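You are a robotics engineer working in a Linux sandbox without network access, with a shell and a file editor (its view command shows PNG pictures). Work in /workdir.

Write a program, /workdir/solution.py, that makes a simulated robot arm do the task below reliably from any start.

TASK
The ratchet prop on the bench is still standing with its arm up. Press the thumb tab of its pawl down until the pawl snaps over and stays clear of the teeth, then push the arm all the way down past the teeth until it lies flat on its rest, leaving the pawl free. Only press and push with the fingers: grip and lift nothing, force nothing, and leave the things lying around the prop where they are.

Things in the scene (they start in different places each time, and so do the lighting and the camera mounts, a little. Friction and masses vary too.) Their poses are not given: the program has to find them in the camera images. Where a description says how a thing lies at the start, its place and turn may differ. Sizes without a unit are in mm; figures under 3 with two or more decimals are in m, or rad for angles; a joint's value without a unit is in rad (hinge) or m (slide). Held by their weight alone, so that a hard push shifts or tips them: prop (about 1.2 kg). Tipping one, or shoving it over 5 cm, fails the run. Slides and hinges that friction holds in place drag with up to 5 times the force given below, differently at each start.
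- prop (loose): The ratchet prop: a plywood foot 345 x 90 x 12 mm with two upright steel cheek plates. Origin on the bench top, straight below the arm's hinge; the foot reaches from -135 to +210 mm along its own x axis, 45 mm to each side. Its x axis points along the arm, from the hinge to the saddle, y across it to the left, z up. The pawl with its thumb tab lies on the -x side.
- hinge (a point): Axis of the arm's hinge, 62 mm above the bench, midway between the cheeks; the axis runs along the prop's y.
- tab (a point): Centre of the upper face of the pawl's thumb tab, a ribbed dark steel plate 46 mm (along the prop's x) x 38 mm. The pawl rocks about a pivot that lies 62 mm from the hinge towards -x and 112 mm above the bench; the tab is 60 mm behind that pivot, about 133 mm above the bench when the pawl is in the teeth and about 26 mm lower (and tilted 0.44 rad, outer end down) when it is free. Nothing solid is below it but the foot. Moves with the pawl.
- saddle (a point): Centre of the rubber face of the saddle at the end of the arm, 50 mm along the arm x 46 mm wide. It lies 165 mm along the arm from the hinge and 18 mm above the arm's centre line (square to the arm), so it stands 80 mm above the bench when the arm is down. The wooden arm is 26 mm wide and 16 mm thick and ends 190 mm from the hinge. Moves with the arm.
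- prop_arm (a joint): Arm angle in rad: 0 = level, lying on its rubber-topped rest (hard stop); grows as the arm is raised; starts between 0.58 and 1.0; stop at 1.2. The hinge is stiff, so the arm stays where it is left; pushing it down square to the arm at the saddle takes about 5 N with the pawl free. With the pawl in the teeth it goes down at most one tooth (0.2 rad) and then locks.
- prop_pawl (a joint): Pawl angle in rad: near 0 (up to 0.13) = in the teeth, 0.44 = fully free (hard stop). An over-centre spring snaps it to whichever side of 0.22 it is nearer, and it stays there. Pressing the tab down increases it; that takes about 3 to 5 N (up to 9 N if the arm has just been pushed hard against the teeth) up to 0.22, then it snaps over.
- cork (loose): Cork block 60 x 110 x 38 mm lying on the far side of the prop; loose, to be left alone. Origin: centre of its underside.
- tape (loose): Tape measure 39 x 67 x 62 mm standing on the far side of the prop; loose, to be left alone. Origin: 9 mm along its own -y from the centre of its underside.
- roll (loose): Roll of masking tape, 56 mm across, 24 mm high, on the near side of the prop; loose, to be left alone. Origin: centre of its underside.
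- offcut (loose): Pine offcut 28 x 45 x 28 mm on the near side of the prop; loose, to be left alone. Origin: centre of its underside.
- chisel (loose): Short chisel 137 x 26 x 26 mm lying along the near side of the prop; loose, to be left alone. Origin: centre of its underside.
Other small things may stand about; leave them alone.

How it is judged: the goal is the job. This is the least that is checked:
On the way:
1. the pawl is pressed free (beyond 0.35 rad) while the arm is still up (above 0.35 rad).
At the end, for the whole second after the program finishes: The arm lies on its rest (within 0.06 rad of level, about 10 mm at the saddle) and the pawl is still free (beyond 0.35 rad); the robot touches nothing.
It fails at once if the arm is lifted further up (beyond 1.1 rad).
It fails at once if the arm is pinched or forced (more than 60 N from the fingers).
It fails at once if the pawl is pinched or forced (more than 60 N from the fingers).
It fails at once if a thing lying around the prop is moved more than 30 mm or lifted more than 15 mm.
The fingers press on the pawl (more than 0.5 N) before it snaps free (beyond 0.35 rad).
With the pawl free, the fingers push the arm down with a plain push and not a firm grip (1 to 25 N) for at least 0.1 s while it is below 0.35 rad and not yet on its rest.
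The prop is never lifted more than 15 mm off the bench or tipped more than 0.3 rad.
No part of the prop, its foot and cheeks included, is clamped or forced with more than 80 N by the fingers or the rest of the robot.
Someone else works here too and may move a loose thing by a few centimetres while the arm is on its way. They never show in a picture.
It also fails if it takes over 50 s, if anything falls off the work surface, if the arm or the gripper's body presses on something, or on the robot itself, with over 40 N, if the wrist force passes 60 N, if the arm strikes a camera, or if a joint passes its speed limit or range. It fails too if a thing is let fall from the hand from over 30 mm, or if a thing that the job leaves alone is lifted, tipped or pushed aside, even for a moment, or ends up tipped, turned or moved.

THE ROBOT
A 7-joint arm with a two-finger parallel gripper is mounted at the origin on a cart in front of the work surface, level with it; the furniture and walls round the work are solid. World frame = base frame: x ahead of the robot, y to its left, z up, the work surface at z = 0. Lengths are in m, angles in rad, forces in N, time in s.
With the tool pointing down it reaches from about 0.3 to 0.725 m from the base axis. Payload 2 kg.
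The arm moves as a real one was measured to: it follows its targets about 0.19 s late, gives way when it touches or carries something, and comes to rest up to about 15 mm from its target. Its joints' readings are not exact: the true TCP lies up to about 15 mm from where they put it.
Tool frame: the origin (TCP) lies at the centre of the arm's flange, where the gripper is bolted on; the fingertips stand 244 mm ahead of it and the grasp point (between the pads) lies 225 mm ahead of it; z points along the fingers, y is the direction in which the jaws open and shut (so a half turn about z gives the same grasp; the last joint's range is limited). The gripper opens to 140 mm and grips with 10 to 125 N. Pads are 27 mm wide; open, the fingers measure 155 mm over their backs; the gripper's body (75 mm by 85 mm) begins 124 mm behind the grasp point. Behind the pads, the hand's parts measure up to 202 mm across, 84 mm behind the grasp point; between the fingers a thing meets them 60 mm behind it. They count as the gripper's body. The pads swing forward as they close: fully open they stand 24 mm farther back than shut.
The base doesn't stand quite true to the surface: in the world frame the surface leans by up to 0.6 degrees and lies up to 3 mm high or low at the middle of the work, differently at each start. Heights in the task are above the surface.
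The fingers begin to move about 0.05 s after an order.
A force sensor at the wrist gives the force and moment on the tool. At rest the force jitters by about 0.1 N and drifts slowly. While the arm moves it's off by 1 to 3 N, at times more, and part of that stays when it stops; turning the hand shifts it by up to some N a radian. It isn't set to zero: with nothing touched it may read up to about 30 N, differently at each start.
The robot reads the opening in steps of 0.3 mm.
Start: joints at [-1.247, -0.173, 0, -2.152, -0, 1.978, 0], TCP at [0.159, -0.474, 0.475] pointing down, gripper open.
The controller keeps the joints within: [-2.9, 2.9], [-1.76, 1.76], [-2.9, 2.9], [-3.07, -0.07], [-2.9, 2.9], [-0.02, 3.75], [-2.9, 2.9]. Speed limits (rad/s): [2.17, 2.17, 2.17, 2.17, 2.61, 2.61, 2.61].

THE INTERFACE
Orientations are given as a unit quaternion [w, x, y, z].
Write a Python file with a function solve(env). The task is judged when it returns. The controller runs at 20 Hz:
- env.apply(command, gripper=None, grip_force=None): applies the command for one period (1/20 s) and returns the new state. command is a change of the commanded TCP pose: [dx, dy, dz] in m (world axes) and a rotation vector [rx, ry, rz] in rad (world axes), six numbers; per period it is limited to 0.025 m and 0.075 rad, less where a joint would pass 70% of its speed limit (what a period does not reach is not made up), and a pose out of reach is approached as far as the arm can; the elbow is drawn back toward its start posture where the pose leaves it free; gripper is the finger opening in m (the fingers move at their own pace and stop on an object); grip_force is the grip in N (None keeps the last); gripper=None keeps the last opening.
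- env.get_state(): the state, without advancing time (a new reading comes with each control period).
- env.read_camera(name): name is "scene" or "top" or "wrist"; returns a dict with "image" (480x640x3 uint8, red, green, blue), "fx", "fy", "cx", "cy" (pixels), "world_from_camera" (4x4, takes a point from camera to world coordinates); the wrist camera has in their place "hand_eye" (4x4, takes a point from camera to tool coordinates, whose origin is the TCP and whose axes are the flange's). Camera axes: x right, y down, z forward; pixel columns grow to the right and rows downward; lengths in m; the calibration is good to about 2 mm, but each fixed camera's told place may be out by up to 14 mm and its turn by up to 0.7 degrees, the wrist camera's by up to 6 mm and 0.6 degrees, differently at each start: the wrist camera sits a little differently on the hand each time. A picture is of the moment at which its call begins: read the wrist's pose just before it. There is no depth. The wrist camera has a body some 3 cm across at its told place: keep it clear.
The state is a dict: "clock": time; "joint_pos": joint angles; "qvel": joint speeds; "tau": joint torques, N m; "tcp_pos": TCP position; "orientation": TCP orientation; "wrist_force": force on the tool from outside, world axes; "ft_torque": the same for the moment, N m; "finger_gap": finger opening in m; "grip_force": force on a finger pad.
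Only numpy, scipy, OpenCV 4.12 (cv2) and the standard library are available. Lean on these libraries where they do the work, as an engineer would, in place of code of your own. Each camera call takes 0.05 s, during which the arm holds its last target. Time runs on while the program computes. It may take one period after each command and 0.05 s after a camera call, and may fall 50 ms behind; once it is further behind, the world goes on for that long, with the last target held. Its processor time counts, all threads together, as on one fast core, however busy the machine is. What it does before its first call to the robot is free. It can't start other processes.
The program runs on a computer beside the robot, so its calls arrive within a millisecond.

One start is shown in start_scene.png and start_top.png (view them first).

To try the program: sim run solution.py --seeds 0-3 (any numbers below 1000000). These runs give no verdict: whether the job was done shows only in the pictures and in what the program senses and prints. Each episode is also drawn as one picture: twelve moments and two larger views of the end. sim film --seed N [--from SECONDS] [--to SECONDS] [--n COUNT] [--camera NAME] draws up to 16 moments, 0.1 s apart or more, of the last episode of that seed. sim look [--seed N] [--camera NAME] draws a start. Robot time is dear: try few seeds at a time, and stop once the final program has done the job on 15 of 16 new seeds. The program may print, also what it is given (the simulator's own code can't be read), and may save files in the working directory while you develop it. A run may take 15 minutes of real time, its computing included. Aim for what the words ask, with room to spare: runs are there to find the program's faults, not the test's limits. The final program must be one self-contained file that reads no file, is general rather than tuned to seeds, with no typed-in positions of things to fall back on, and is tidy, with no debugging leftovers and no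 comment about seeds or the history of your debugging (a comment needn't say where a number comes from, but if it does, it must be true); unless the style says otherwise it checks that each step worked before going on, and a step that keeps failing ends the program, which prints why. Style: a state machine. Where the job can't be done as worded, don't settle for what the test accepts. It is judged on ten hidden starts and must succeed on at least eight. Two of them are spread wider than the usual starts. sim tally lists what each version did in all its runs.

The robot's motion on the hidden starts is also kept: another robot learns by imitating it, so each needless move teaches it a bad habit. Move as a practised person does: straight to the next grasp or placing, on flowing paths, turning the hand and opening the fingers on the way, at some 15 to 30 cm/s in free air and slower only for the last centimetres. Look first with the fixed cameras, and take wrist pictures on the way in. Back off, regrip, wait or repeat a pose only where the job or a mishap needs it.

View /workdir/start_scene.png

View /workdir/start_top.png

```bash
cd /workdir; ls -la; sim --help; sim run --help; sim look --help; sim film --help; nproc; python3 -c "import numpy,scipy,cv2;print(numpy.__version__,scipy.__version__,cv2.__version__)"; pip list 2>/dev/null
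```

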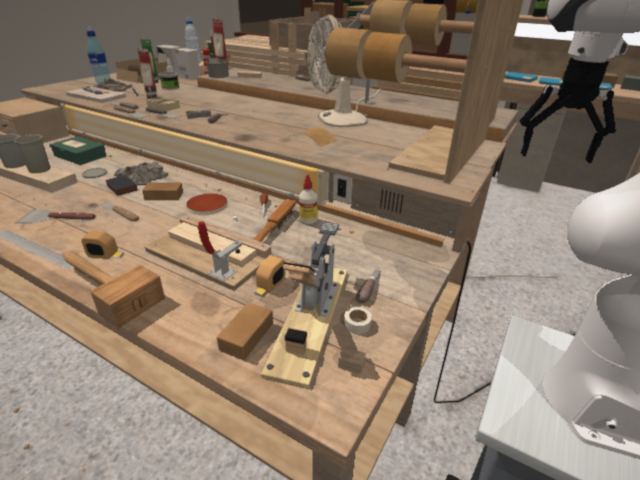

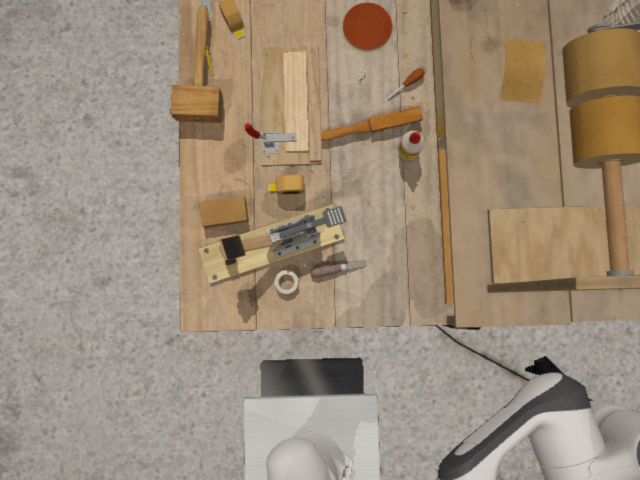

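```text
total 856
drwxr-xr-x  3 agent agent   4096 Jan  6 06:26 .
drwxr-xr-x 23 root  root    4096 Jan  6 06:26 ..
drwxr-xr-x  2 agent agent   4096 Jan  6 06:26 pics
-rw-r--r--  1 agent agent 411191 Jan  1  1970 start_scene.png
-rw-r--r--  1 agent agent 446904 Jan  1  1970 start_top.png
usage: sim [-h] {run,look,film,tally} ...

positional arguments:
  {run,look,film,tally}

options:
  -h, --help            show this help message and exit
usage: sim run [-h] [--seeds SEEDS] [--film] program

positional arguments:
  program

options:
  -h, --help     show this help message and exit
  --seeds SEEDS
  --film
usage: sim look [-h] [--seed SEED] [--camera CAMERA]

options:
  -h, --help       show this help message and exit
  --seed SEED
  --camera CAMERA
usage: sim film [-h] [--seed SEED] [--from START] [--to STOP] [--n N]
                [--camera CAMERA]

options:
  -h, --help       show this help message and exit
  --seed SEED
  --from START
  --to STOP
  --n N
  --camera CAMERA
4
2.3.5 1.16.1 4.12.0
```

```bash
cd /workdir; mkdir -p d; cat > grab.py <<'E'
import numpy as np, pickle, time, os
def solve(env):
    s=env.get_state(); 
    out={'s':s}
    for n in ('top','scene','wrist'):
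        out[n]=env.read_camera(n)
    k=len([f for f in os.listdir('/workdir/d') if f.startswith('g')])
    pickle.dump(out,open(f'/workdir/d/g{k}.pkl','wb'))
    if k==0:
        print(s)
    for n in ('top','scene','wrist'):
        print(n,{a:np.round(b,4).tolist() for a,b in out[n].items() if a!='image'})
E
time sim run grab.py --seeds 0-1; ls d pics
```

```text
seed 0: ran (1.45 s)
  peaks (forces smoothed over 0.04 s; joint_speed as a share of its limit): {'wrist_N': 0.06, 'joint_speed': 0.0}
  printed:
    {'clock': 0.0, 'joint_pos': array([-1.24700312e+00, -1.74207672e-01,  2.30266132e-04, -2.15096237e+00,
           -2.10442647e-07,  1.97857499e+00,  6.07419715e-06]), 'qvel': array([-0.00225151, -0.00092785, -0.00217187,  0.00058858,  0.00120676,
            0.00355526,  0.00027893]), 'tau': array([ -0.09201998, -25.04644815,  -0.26618184,  23.70102582,
             0.65211487,   2.48842973,  -0.03447736]), 'tcp_pos': array([ 0.15920924, -0.47402113,  0.47586437]), 'orientation': array([ 5.47608933e-04,  8.11903070e-01, -5.83791553e-01,  7.27243248e-04]), 'wrist_force': array([  7.28175408,  13.97139114, -23.40053946]), 'ft_torque': array([ 0.44704088, -0.01530482,  0.12819181]), 'grip_force': 0.0, 'finger_gap': 0.139988}
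    top {'fx': 622.5165, 'fy': 622.5165, 'cx': 309.3077, 'cy': 229.4398, 'world_from_camera': [[-0.003, -0.9934, 0.1143, 0.3827], [-1.0, 0.0035, 0.004, 0.0076], [-0.0044, -0.1143, -0.9934, 1.5287], [0.0, 0.0, 0.0, 1.0]]}
    scene {'fx': 409.7428, 'fy': 409.7428, 'cx': 324.8953, 'cy': 235.9785, 'world_from_camera': [[-0.904, -0.2231, 0.3646, 0.1896], [-0.4269, 0.5152, -0.7432, 0.6157], [-0.022, -0.8275, -0.561, 0.6216], [0.0, 0.0, 0.0, 1.0]]}
    wrist {'fx': 417.4538, 'fy': 417.4538, 'cx': 324.2194, 'cy': 234.9859, 'hand_eye': [[0.0015, 0.9738, 0.2275, -0.0763], [-1.0, 0.0018, -0.0012, 0.0136], [-0.0015, -0.2275, 0.9738, 0.0196], [0.0, 0.0, 0.0, 1.0]]}
seed 1: ran (1.45 s)
  peaks (forces smoothed over 0.04 s; joint_speed as a share of its limit): {'wrist_N': 0.06, 'joint_speed': 0.0}
  printed:
    top {'fx': 622.5165, 'fy': 622.5165, 'cx': 309.3077, 'cy': 229.4398, 'world_from_camera': [[-0.019, -0.9963, 0.0838, 0.3848], [-0.9998, 0.0189, -0.0013, 0.0093], [-0.0003, -0.0838, -0.9965, 1.5162], [0.0, 0.0, 0.0, 1.0]]}
    scene {'fx': 409.7428, 'fy': 409.7428, 'cx': 324.8953, 'cy': 235.9785, 'world_from_camera': [[-0.8781, -0.27, 0.3951, 0.2142], [-0.4786, 0.494, -0.7259, 0.6402], [0.0008, -0.8265, -0.563, 0.6126], [0.0, 0.0, 0.0, 1.0]]}
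    wrist {'fx': 417.4538, 'fy': 417.4538, 'cx': 324.2194, 'cy': 234.9859, 'hand_eye': [[0.0015, 0.9738, 0.2275, -0.0763], [-1.0, 0.0018, -0.0012, 0.0136], [-0.0015, -0.2275, 0.9738, 0.0196], [0.0, 0.0, 0.0, 1.0]]}
2 run
d:
g0.pkl
g1.pkl

pics:

real	0m5.645s
user	0m0.024s
sys	0m0.004s
```

```bash
cd /workdir; sim run grab.py --seeds 2-9 | grep -c ran; cat > v.py <<'E'
import pickle,cv2,numpy as np
G=[pickle.load(open(f'd/g{k}.pkl','rb')) for k in range(10)]
def tile(ims,n): 
    while len(ims)%n: ims.append(ims[0]*0)
    return np.vstack([np.hstack(ims[i:i+n]) for i in range(0,len(ims),n)])
cv2.imwrite('t.png',tile([cv2.resize(g['top']['image'][130:370,140:460,::-1],None,fx=1.6,fy=1.6,interpolation=cv2.INTER_CUBIC) for g in G],4))
cv2.imwrite('s.png',tile([cv2.resize(g['scene']['image'][170:410,140:460,::-1],None,fx=1.6,fy=1.6,interpolation=cv2.INTER_CUBIC) for g in G],4))
cv2.imwrite('w.png',G[0]['wrist']['image'][...,::-1])
E
python3 v.py
```

View /workdir/t.png

View /workdir/s.png

View /workdir/w.png

```text
8
```

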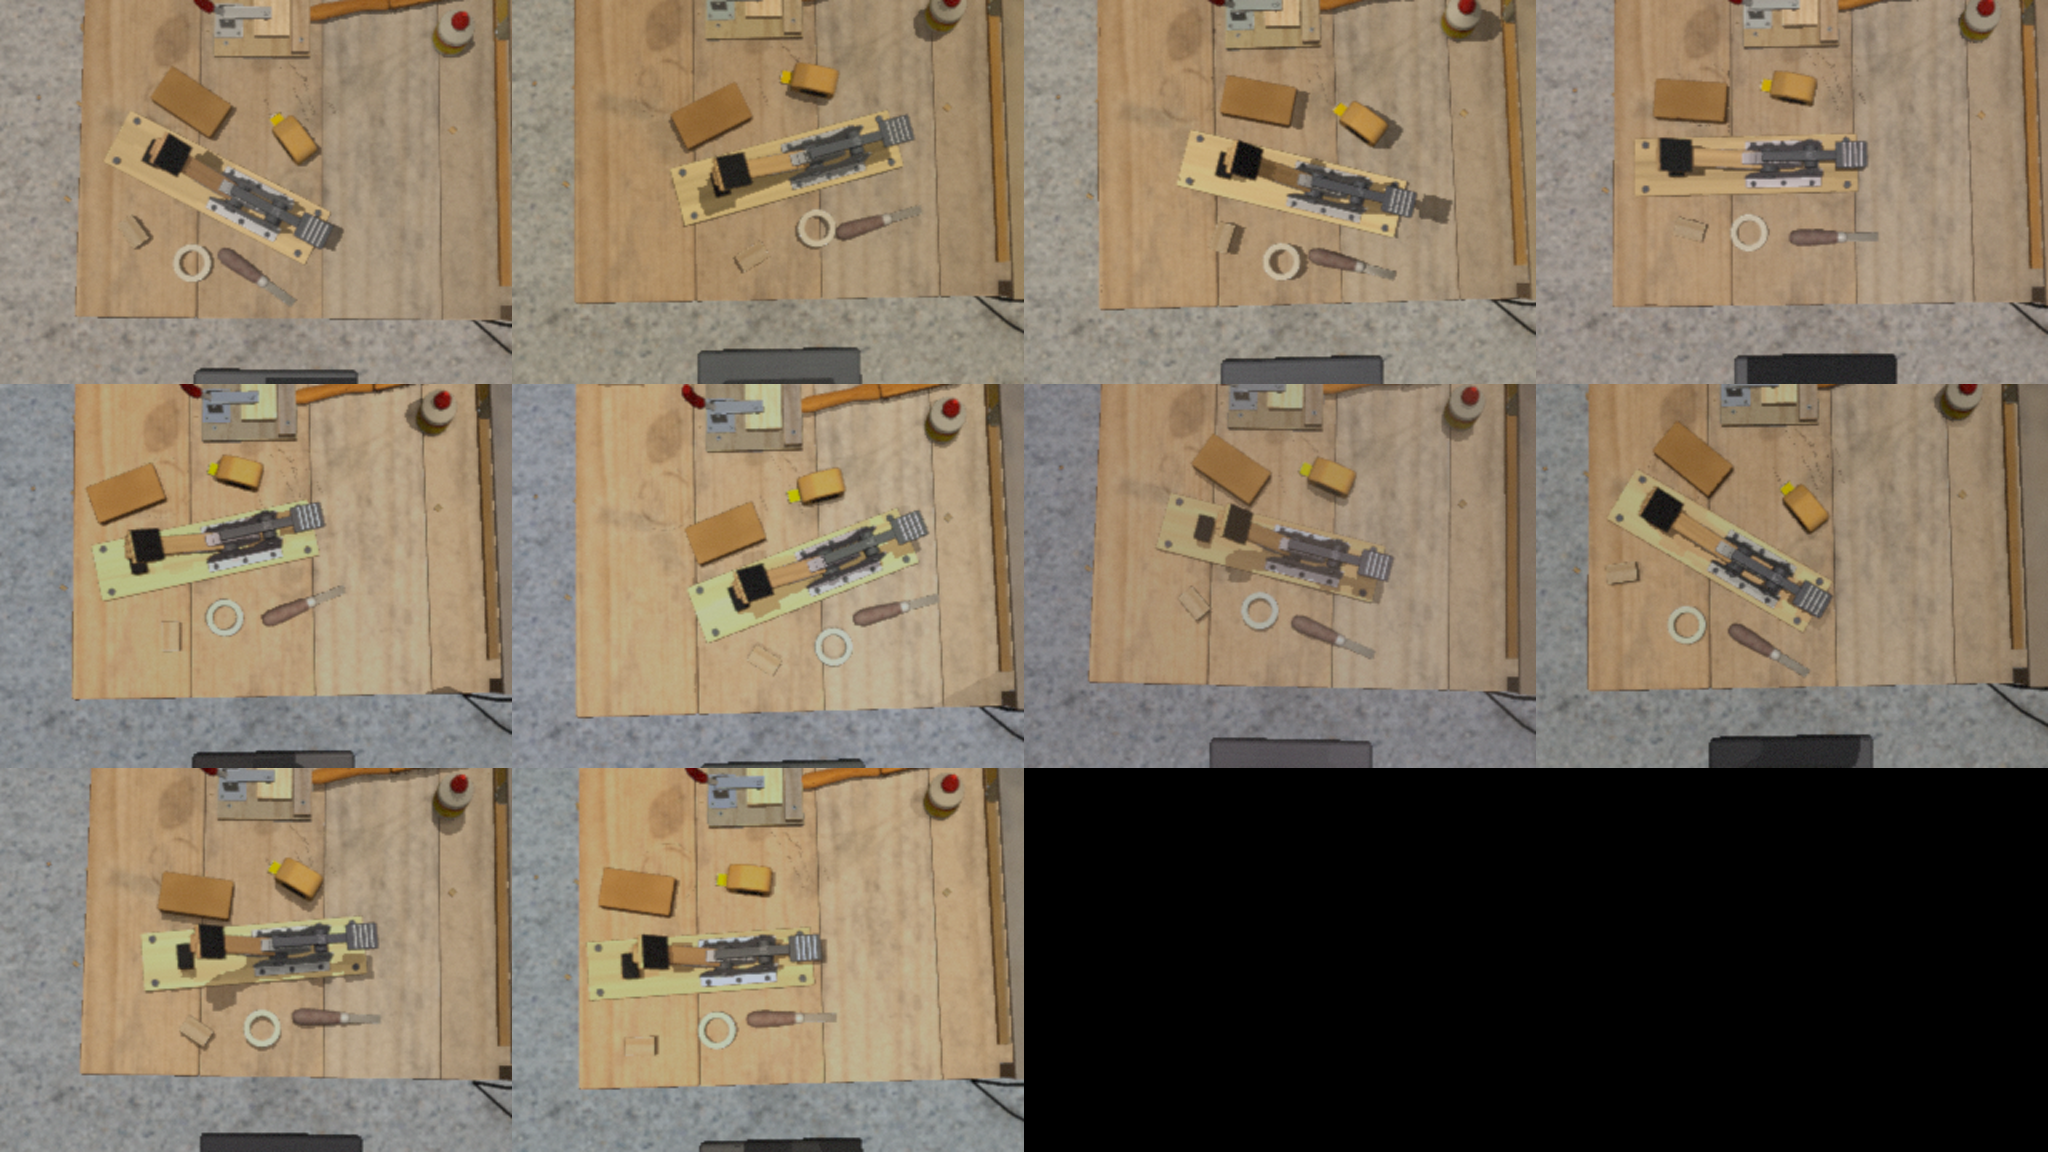

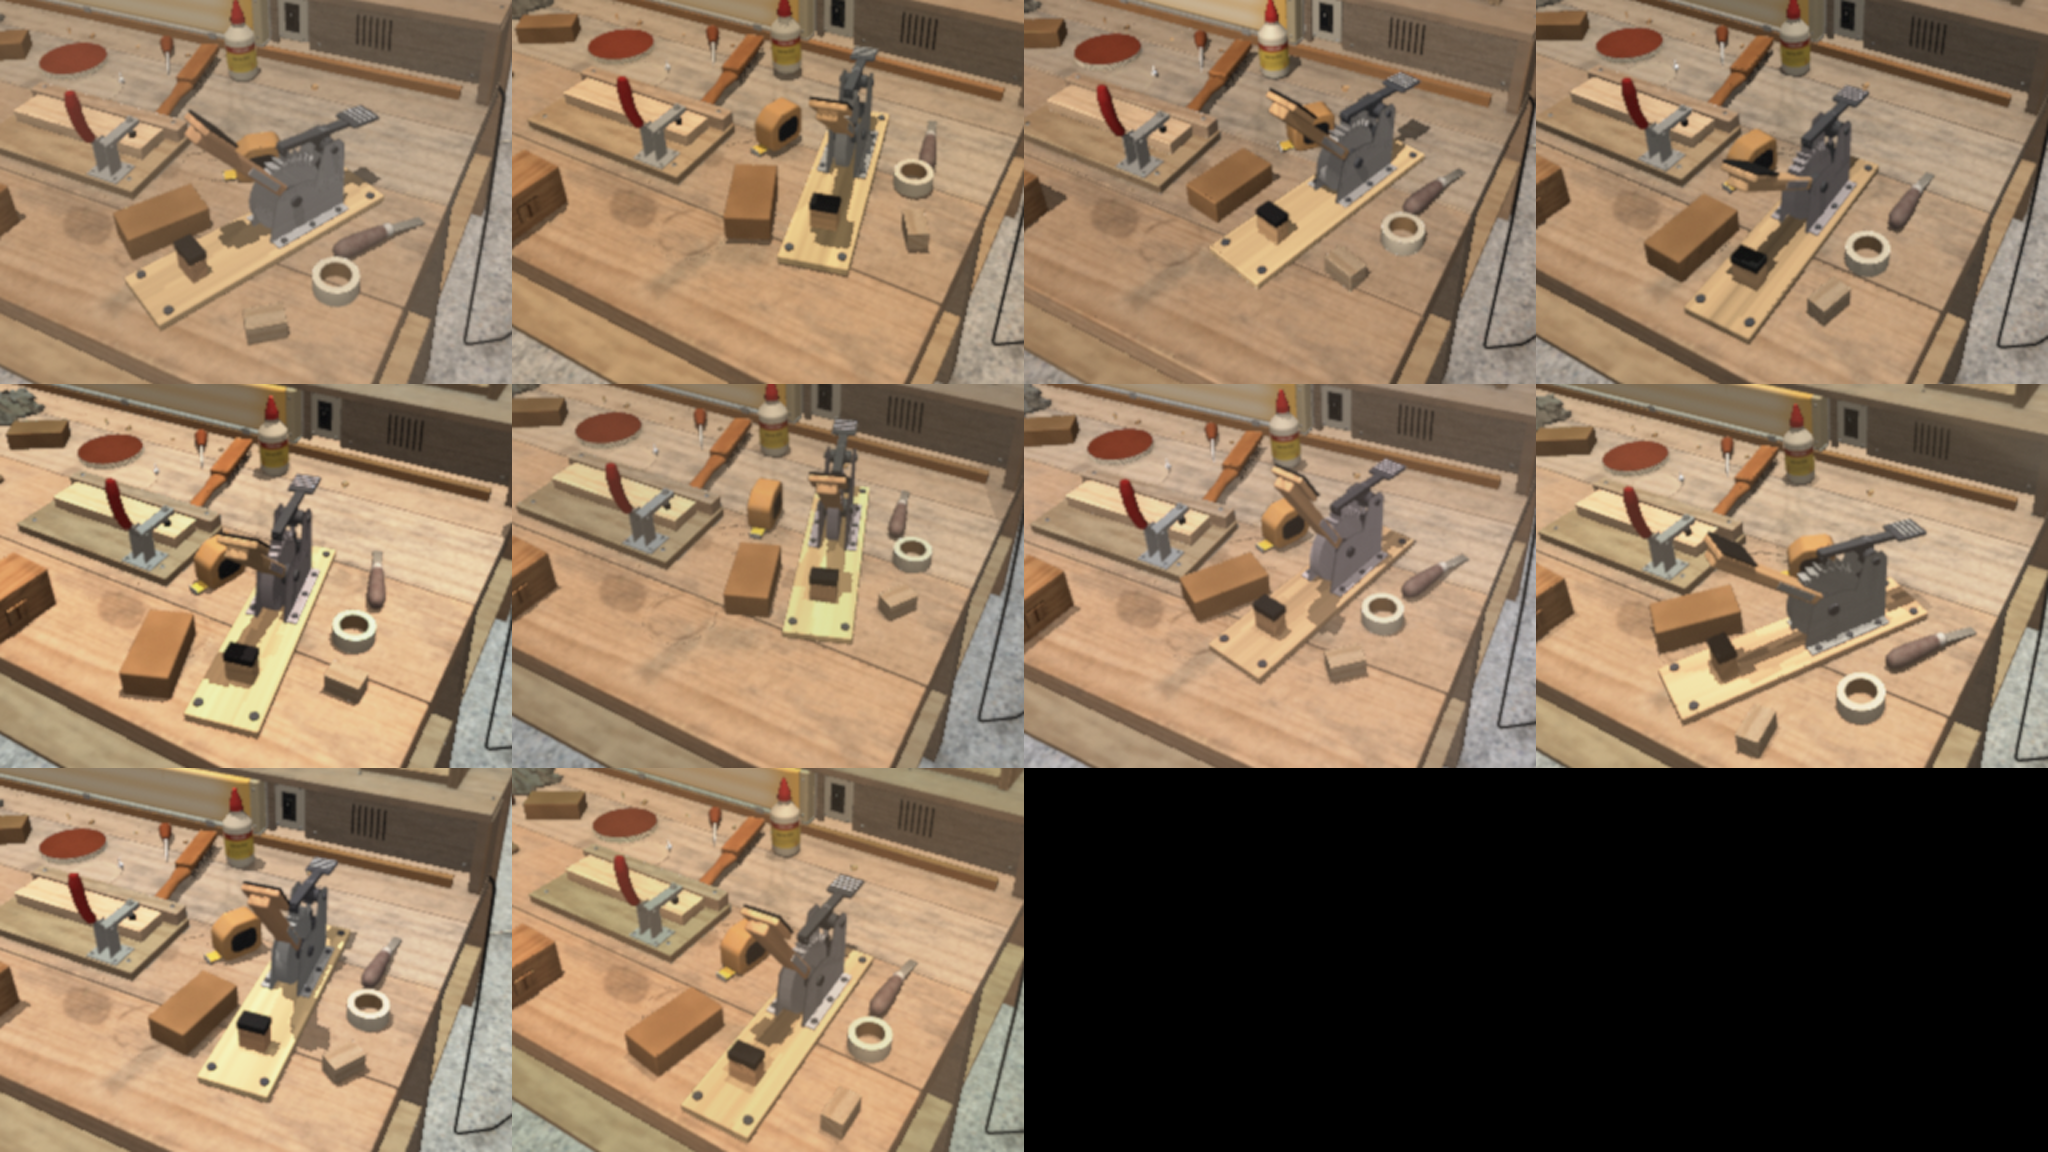

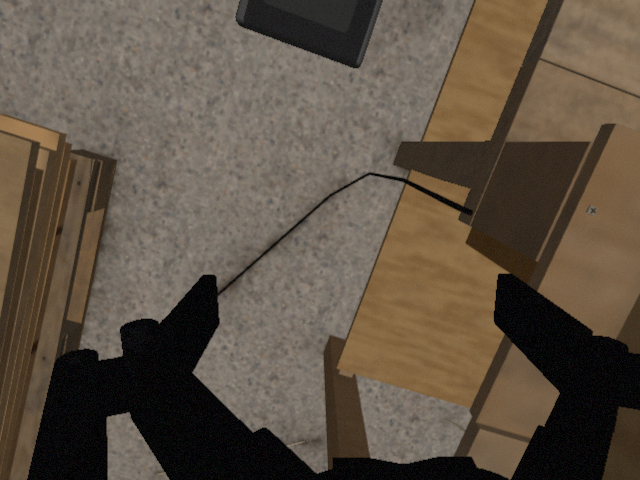

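```bash
cd /workdir; cat > v2.py <<'E'
import pickle,cv2,numpy as np
g=pickle.load(open('d/g3.pkl','rb'))
a=cv2.resize(g['top']['image'][...,::-1],None,fx=2,fy=2,interpolation=cv2.INTER_CUBIC)
b=cv2.resize(g['scene']['image'][...,::-1],None,fx=2,fy=2,interpolation=cv2.INTER_CUBIC)
def pr(c,P):
    T=np.linalg.inv(c['world_from_camera']);p=T[:3,:3]@P+T[:3,3];return (int(2*(c['fx']*p[0]/p[2]+c['cx'])),int(2*(c['fy']*p[1]/p[2]+c['cy'])))
for im,c in((a,g['top']),(b,g['scene'])):
  for x in np.arange(0.2,0.9,.1):
    for y in np.arange(-.6,.41,.1):
        u=pr(c,np.array([x,y,0]));cv2.circle(im,u,2,(255,0,0),-1);cv2.putText(im,f'{x:.1f},{y:.1f}',u,0,.35,(255,0,0))
cv2.imwrite('t.png',np.vstack([a,b]))
E
python3 v2.py
```

View /workdir/t.png

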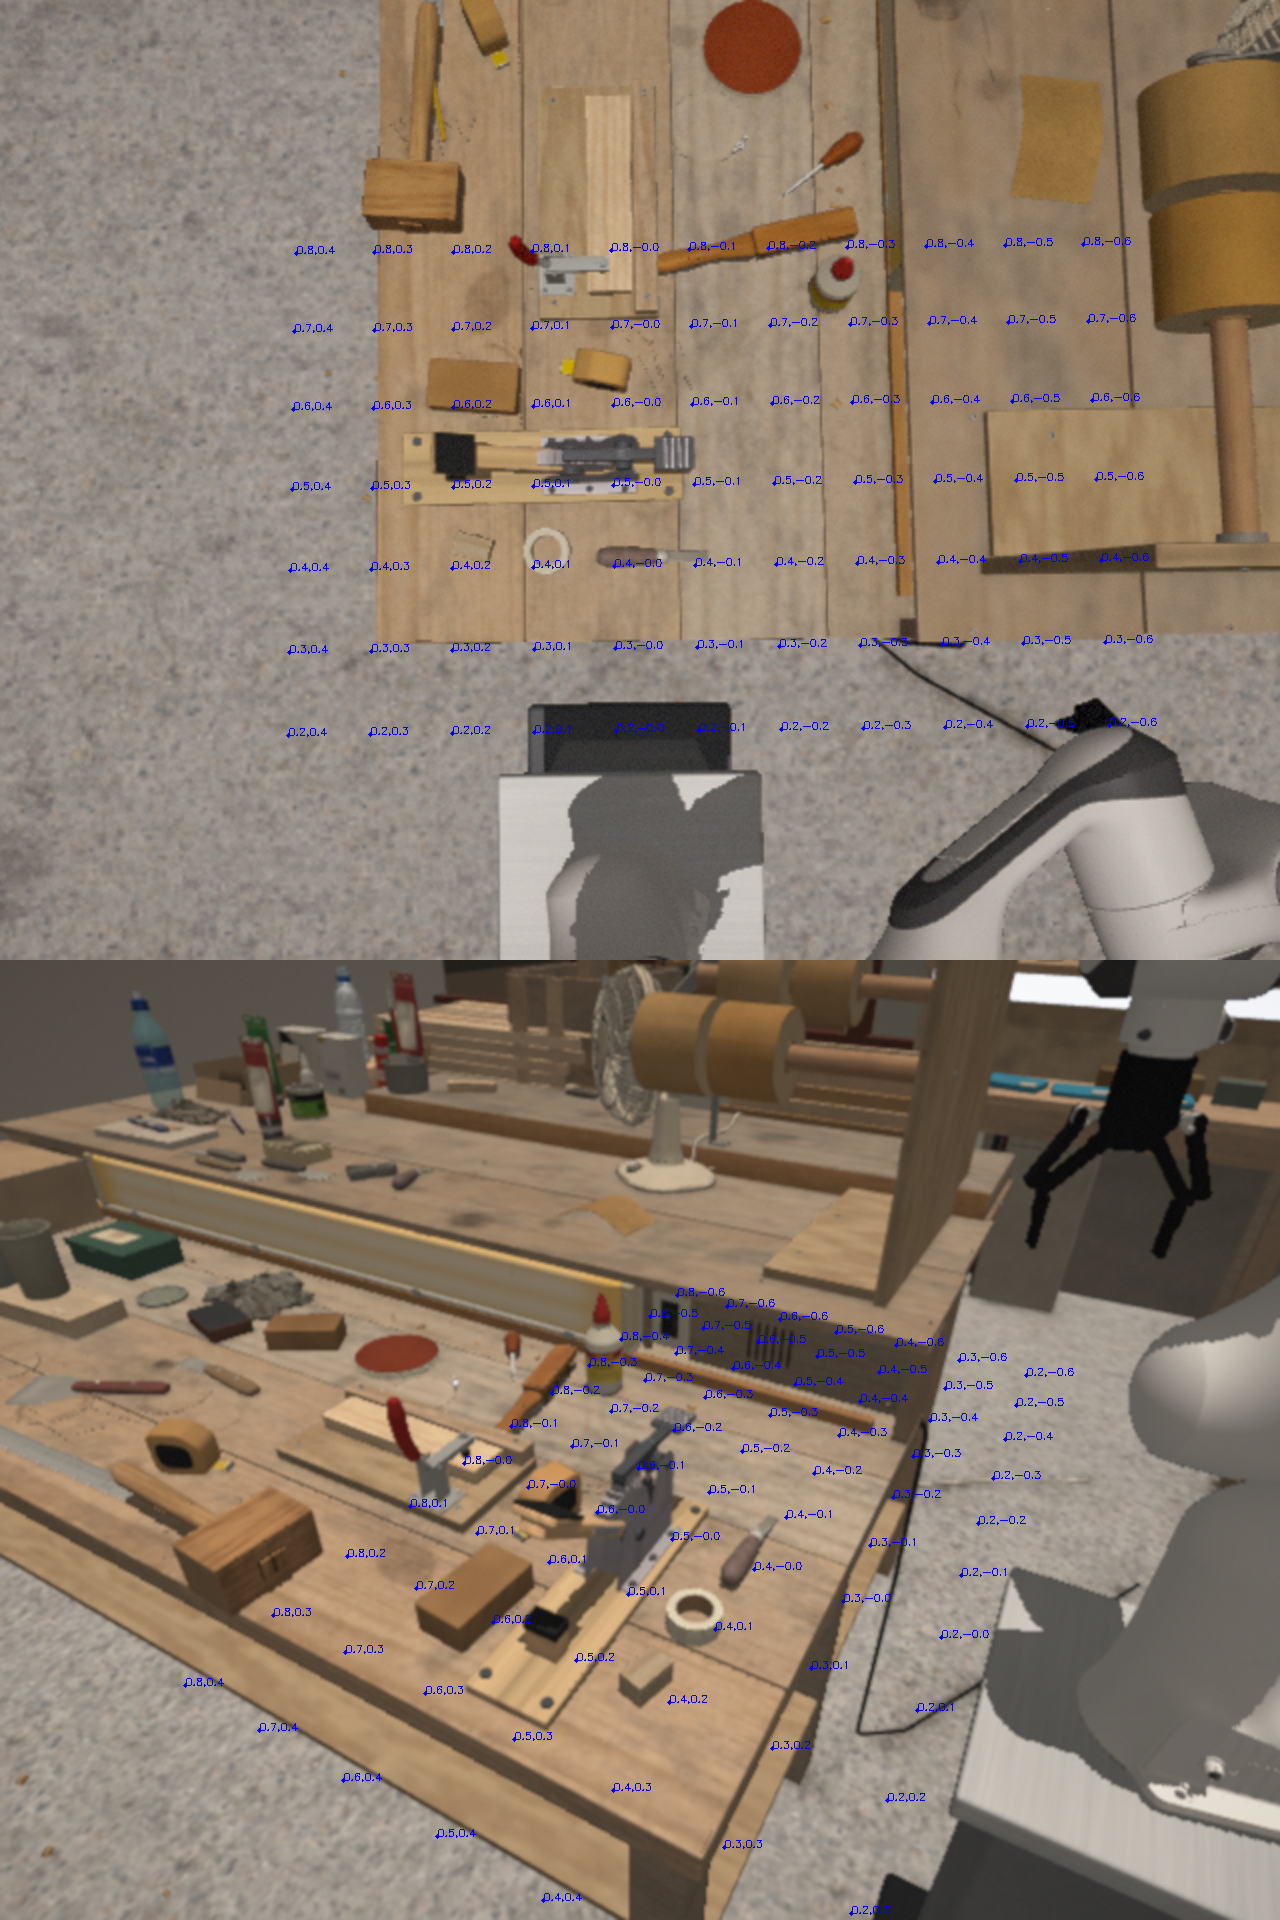

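```bash
cd /workdir; cat > ex.py <<'E'
import numpy as np, pickle
from scipy.spatial.transform import Rotation as R, Slerp
def rot(s): q=s['orientation']; return R.from_quat([q[1],q[2],q[3],q[0]])
def down(yaw,tilt=0): return R.from_euler('z',yaw)*R.from_euler('y',tilt)*R.from_euler('x',np.pi)
def solve(env):
    s=env.get_state(); p=s['tcp_pos'].copy(); r=rot(s); log=[]; pics=[]
    def go(P,Rr,T,via=None,wait=14):
        nonlocal p,r,s
        p0=p.copy(); sl=Slerp([0,1],R.concatenate([r,Rr])); n=int(T*20); P=np.array(P)
        via=(p0+P)/2 if via is None else np.array(via)
        for i in range(1,n+1+wait):
            u=min(i/n,1); u=u*u*(3-2*u)
            q=(1-u)**2*p0+2*u*(1-u)*via+u*u*P; rr=sl(u)
            s=env.apply(np.r_[q-p,(rr*r.inv()).as_rotvec()],gripper=0.0,grip_force=20); p=q; r=rr
            log.append((s,p.copy(),r.as_quat()))
        s=env.get_state(); pics.append((s,env.read_camera('wrist')))
        print(np.round(s['tcp_pos']-p,4),np.round((rot(s)*r.inv()).as_rotvec(),3),np.round(s['wrist_force'],1),s['finger_gap'])
    go([.53,-.07,.50],down(0),3,via=[.28,-.18,.5])
    go([.53,-.07,.42],down(0),1)
    go([.53,.06,.50],down(0),1.2)
    go([.53,.18,.50],down(0),1.2)
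    go([.33,.06,.33],down(0,-.6),2)
    pickle.dump((log,pics),open('/workdir/d/ex.pkl','wb'))
E
sim run ex.py --seeds 3; python3 -c "
import pickle,cv2,numpy as np
l,p=pickle.load(open('d/ex.pkl','rb'))
ims=[cv2.resize(c['image'][...,::-1],None,fx=1.5,fy=1.5,interpolation=cv2.INTER_CUBIC) for s,c in p];ims.append(ims[0]*0)
cv2.imwrite('w.png',np.vstack([np.hstack(ims[i:i+2]) for i in (0,2,4)]))
for s,q,r in l[:100:3]: print(round(s['clock'],2),np.round(q,3),np.round(s['tcp_pos']-q,4),np.round(s['wrist_force'],1),round(s['finger_gap'],3))
"
```

View /workdir/w.png

```text
seed 3: ran (13.45 s)
  peaks (forces smoothed over 0.04 s; joint_speed as a share of its limit): {'wrist_N': 0.88, 'joint_speed': 0.42}
  printed:
    [-0.003   0.0008 -0.0013] [ 0.011 -0.005 -0.014] [ 5.5 -0.3  0.1] 0.0
    [ 0.0015 -0.0007  0.0011] [ 0.017  0.012 -0.002] [6.  0.  0.3] 0.0
    [ 0.0022 -0.0017 -0.0038] [ 0.007 -0.015  0.013] [ 5.7 -0.3  0. ] 0.0
    [-0.0016 -0.0027 -0.0021] [ 0.021 -0.013  0.01 ] [5.4 0.1 0.3] 0.0
    [ 0.0067 -0.0004 -0.0018] [-0.001  0.021  0.007] [ 5.7 -0.2  0.1] 0.0
seed 3 drawn, picture: /workdir/pics/film_11_3.png
1 run
0.05 [ 0.159 -0.474  0.476] [-0.0002 -0.0005 -0.    ] [ 6.7 -0.1  0.8] 0.14
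0.2 [ 0.162 -0.467  0.476] [-0.0029 -0.0074 -0.0006] [ 6.4 -0.3  0.8] 0.105
0.35 [ 0.169 -0.452  0.478] [-0.0061 -0.0205 -0.002 ] [ 6.1 -0.8 -0.1] 0.068
0.5 [ 0.178 -0.431  0.479] [-0.008  -0.0336 -0.0042] [ 5.4 -2.5  0.7] 0.03
0.65 [ 0.19  -0.406  0.481] [-0.0094 -0.043  -0.0054] [ 6.7 -0.4  0.7] 0.0
0.8 [ 0.206 -0.377  0.484] [-0.0112 -0.0486 -0.0053] [ 5.9  0.2 -1.6] 0.0
0.95 [ 0.224 -0.345  0.486] [-0.0134 -0.0512 -0.0045] [ 6.5 -0.1 -0.1] 0.0
1.1 [ 0.245 -0.312  0.488] [-0.0158 -0.0516 -0.0037] [ 7.1  0.2 -0.7] 0.0
1.25 [ 0.268 -0.279  0.491] [-0.0184 -0.0502 -0.0031] [ 5.6 -0.6  1.3] 0.0
1.4 [ 0.294 -0.247  0.493] [-0.0212 -0.0472 -0.0027] [ 6.5 -0.7 -0.1] 0.0
1.55 [ 0.322 -0.216  0.495] [-0.0243 -0.0432 -0.0022] [ 6.7 -2.  -0.2] 0.0
1.7 [ 0.35  -0.188  0.496] [-0.028  -0.0382 -0.0028] [7.3 0.3 2.7] 0.0
1.85 [ 0.38  -0.162  0.497] [-0.0348 -0.0311 -0.0041] [ 5.8 -1.9  0.4] 0.0
2.0 [ 0.409 -0.139  0.498] [-0.0407 -0.0244 -0.0021] [5.3 1.  1.5] 0.0
2.15 [ 0.437 -0.12   0.499] [-0.0435 -0.0193  0.0001] [4.8 0.5 1.4] 0.0
2.3 [ 0.463 -0.104  0.5  ] [-0.0433 -0.0153  0.0012] [ 7.8 -0.4  0.3] 0.0
2.45 [ 0.487 -0.091  0.5  ] [-0.0405 -0.0119  0.0015] [ 5.3 -0.5  1.1] 0.0
2.6 [ 0.506 -0.081  0.5  ] [-0.0358 -0.0092  0.0013] [ 6.3  0.4 -1.1] 0.0
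2.75 [ 0.52  -0.074  0.5  ] [-0.0289 -0.0065  0.0007] [ 6.9 -0.   0.3] 0.0
2.9 [ 0.528 -0.071  0.5  ] [-0.0199 -0.003  -0.0002] [ 5.5  0.1 -1. ] 0.0
3.05 [ 0.53 -0.07  0.5 ] [-0.0097  0.001  -0.0012] [ 6.1 -0.3  0.2] 0.0
3.2 [ 0.53 -0.07  0.5 ] [-0.0042  0.0019 -0.002 ] [ 6.2 -0.1  0.1] 0.0
3.35 [ 0.53 -0.07  0.5 ] [-0.0029  0.001  -0.002 ] [ 5.7 -0.4  0.1] 0.0
3.5 [ 0.53 -0.07  0.5 ] [-0.003   0.0006 -0.0016] [ 5.6 -0.4  0.1] 0.0
3.65 [ 0.53 -0.07  0.5 ] [-0.003   0.0007 -0.0014] [ 5.7 -0.5  0.3] 0.0
3.85 [ 0.53  -0.07   0.498] [-0.0031  0.0008  0.0011] [ 5.4 -0.4  0.2] 0.0
4.0 [ 0.53  -0.07   0.488] [-0.0029  0.0008  0.0107] [ 5.8 -0.3  0.8] 0.0
4.15 [ 0.53  -0.07   0.472] [-0.0016  0.0004  0.0216] [ 6.2 -0.3  0.6] 0.0
4.3 [ 0.53  -0.07   0.454] [ 0.0003 -0.0002  0.0264] [ 6.6 -0.3  1.1] 0.0
4.45 [ 0.53  -0.07   0.437] [ 0.0014 -0.0006  0.0244] [ 5.1 -0.1  1.3] 0.0
4.6 [ 0.53  -0.07   0.425] [ 0.0018 -0.0008  0.0182] [5.9 0.3 0.5] 0.0
4.75 [ 0.53 -0.07  0.42] [ 0.0017 -0.0008  0.0088] [ 6.2  0.1 -0.3] 0.0
4.9 [ 0.53 -0.07  0.42] [ 0.0015 -0.0008  0.0017] [ 5.3  0.3 -0.4] 0.0
5.05 [ 0.53 -0.07  0.42] [ 0.0015 -0.0007  0.001 ] [ 5.8 -0.2 -0.1] 0.0
```

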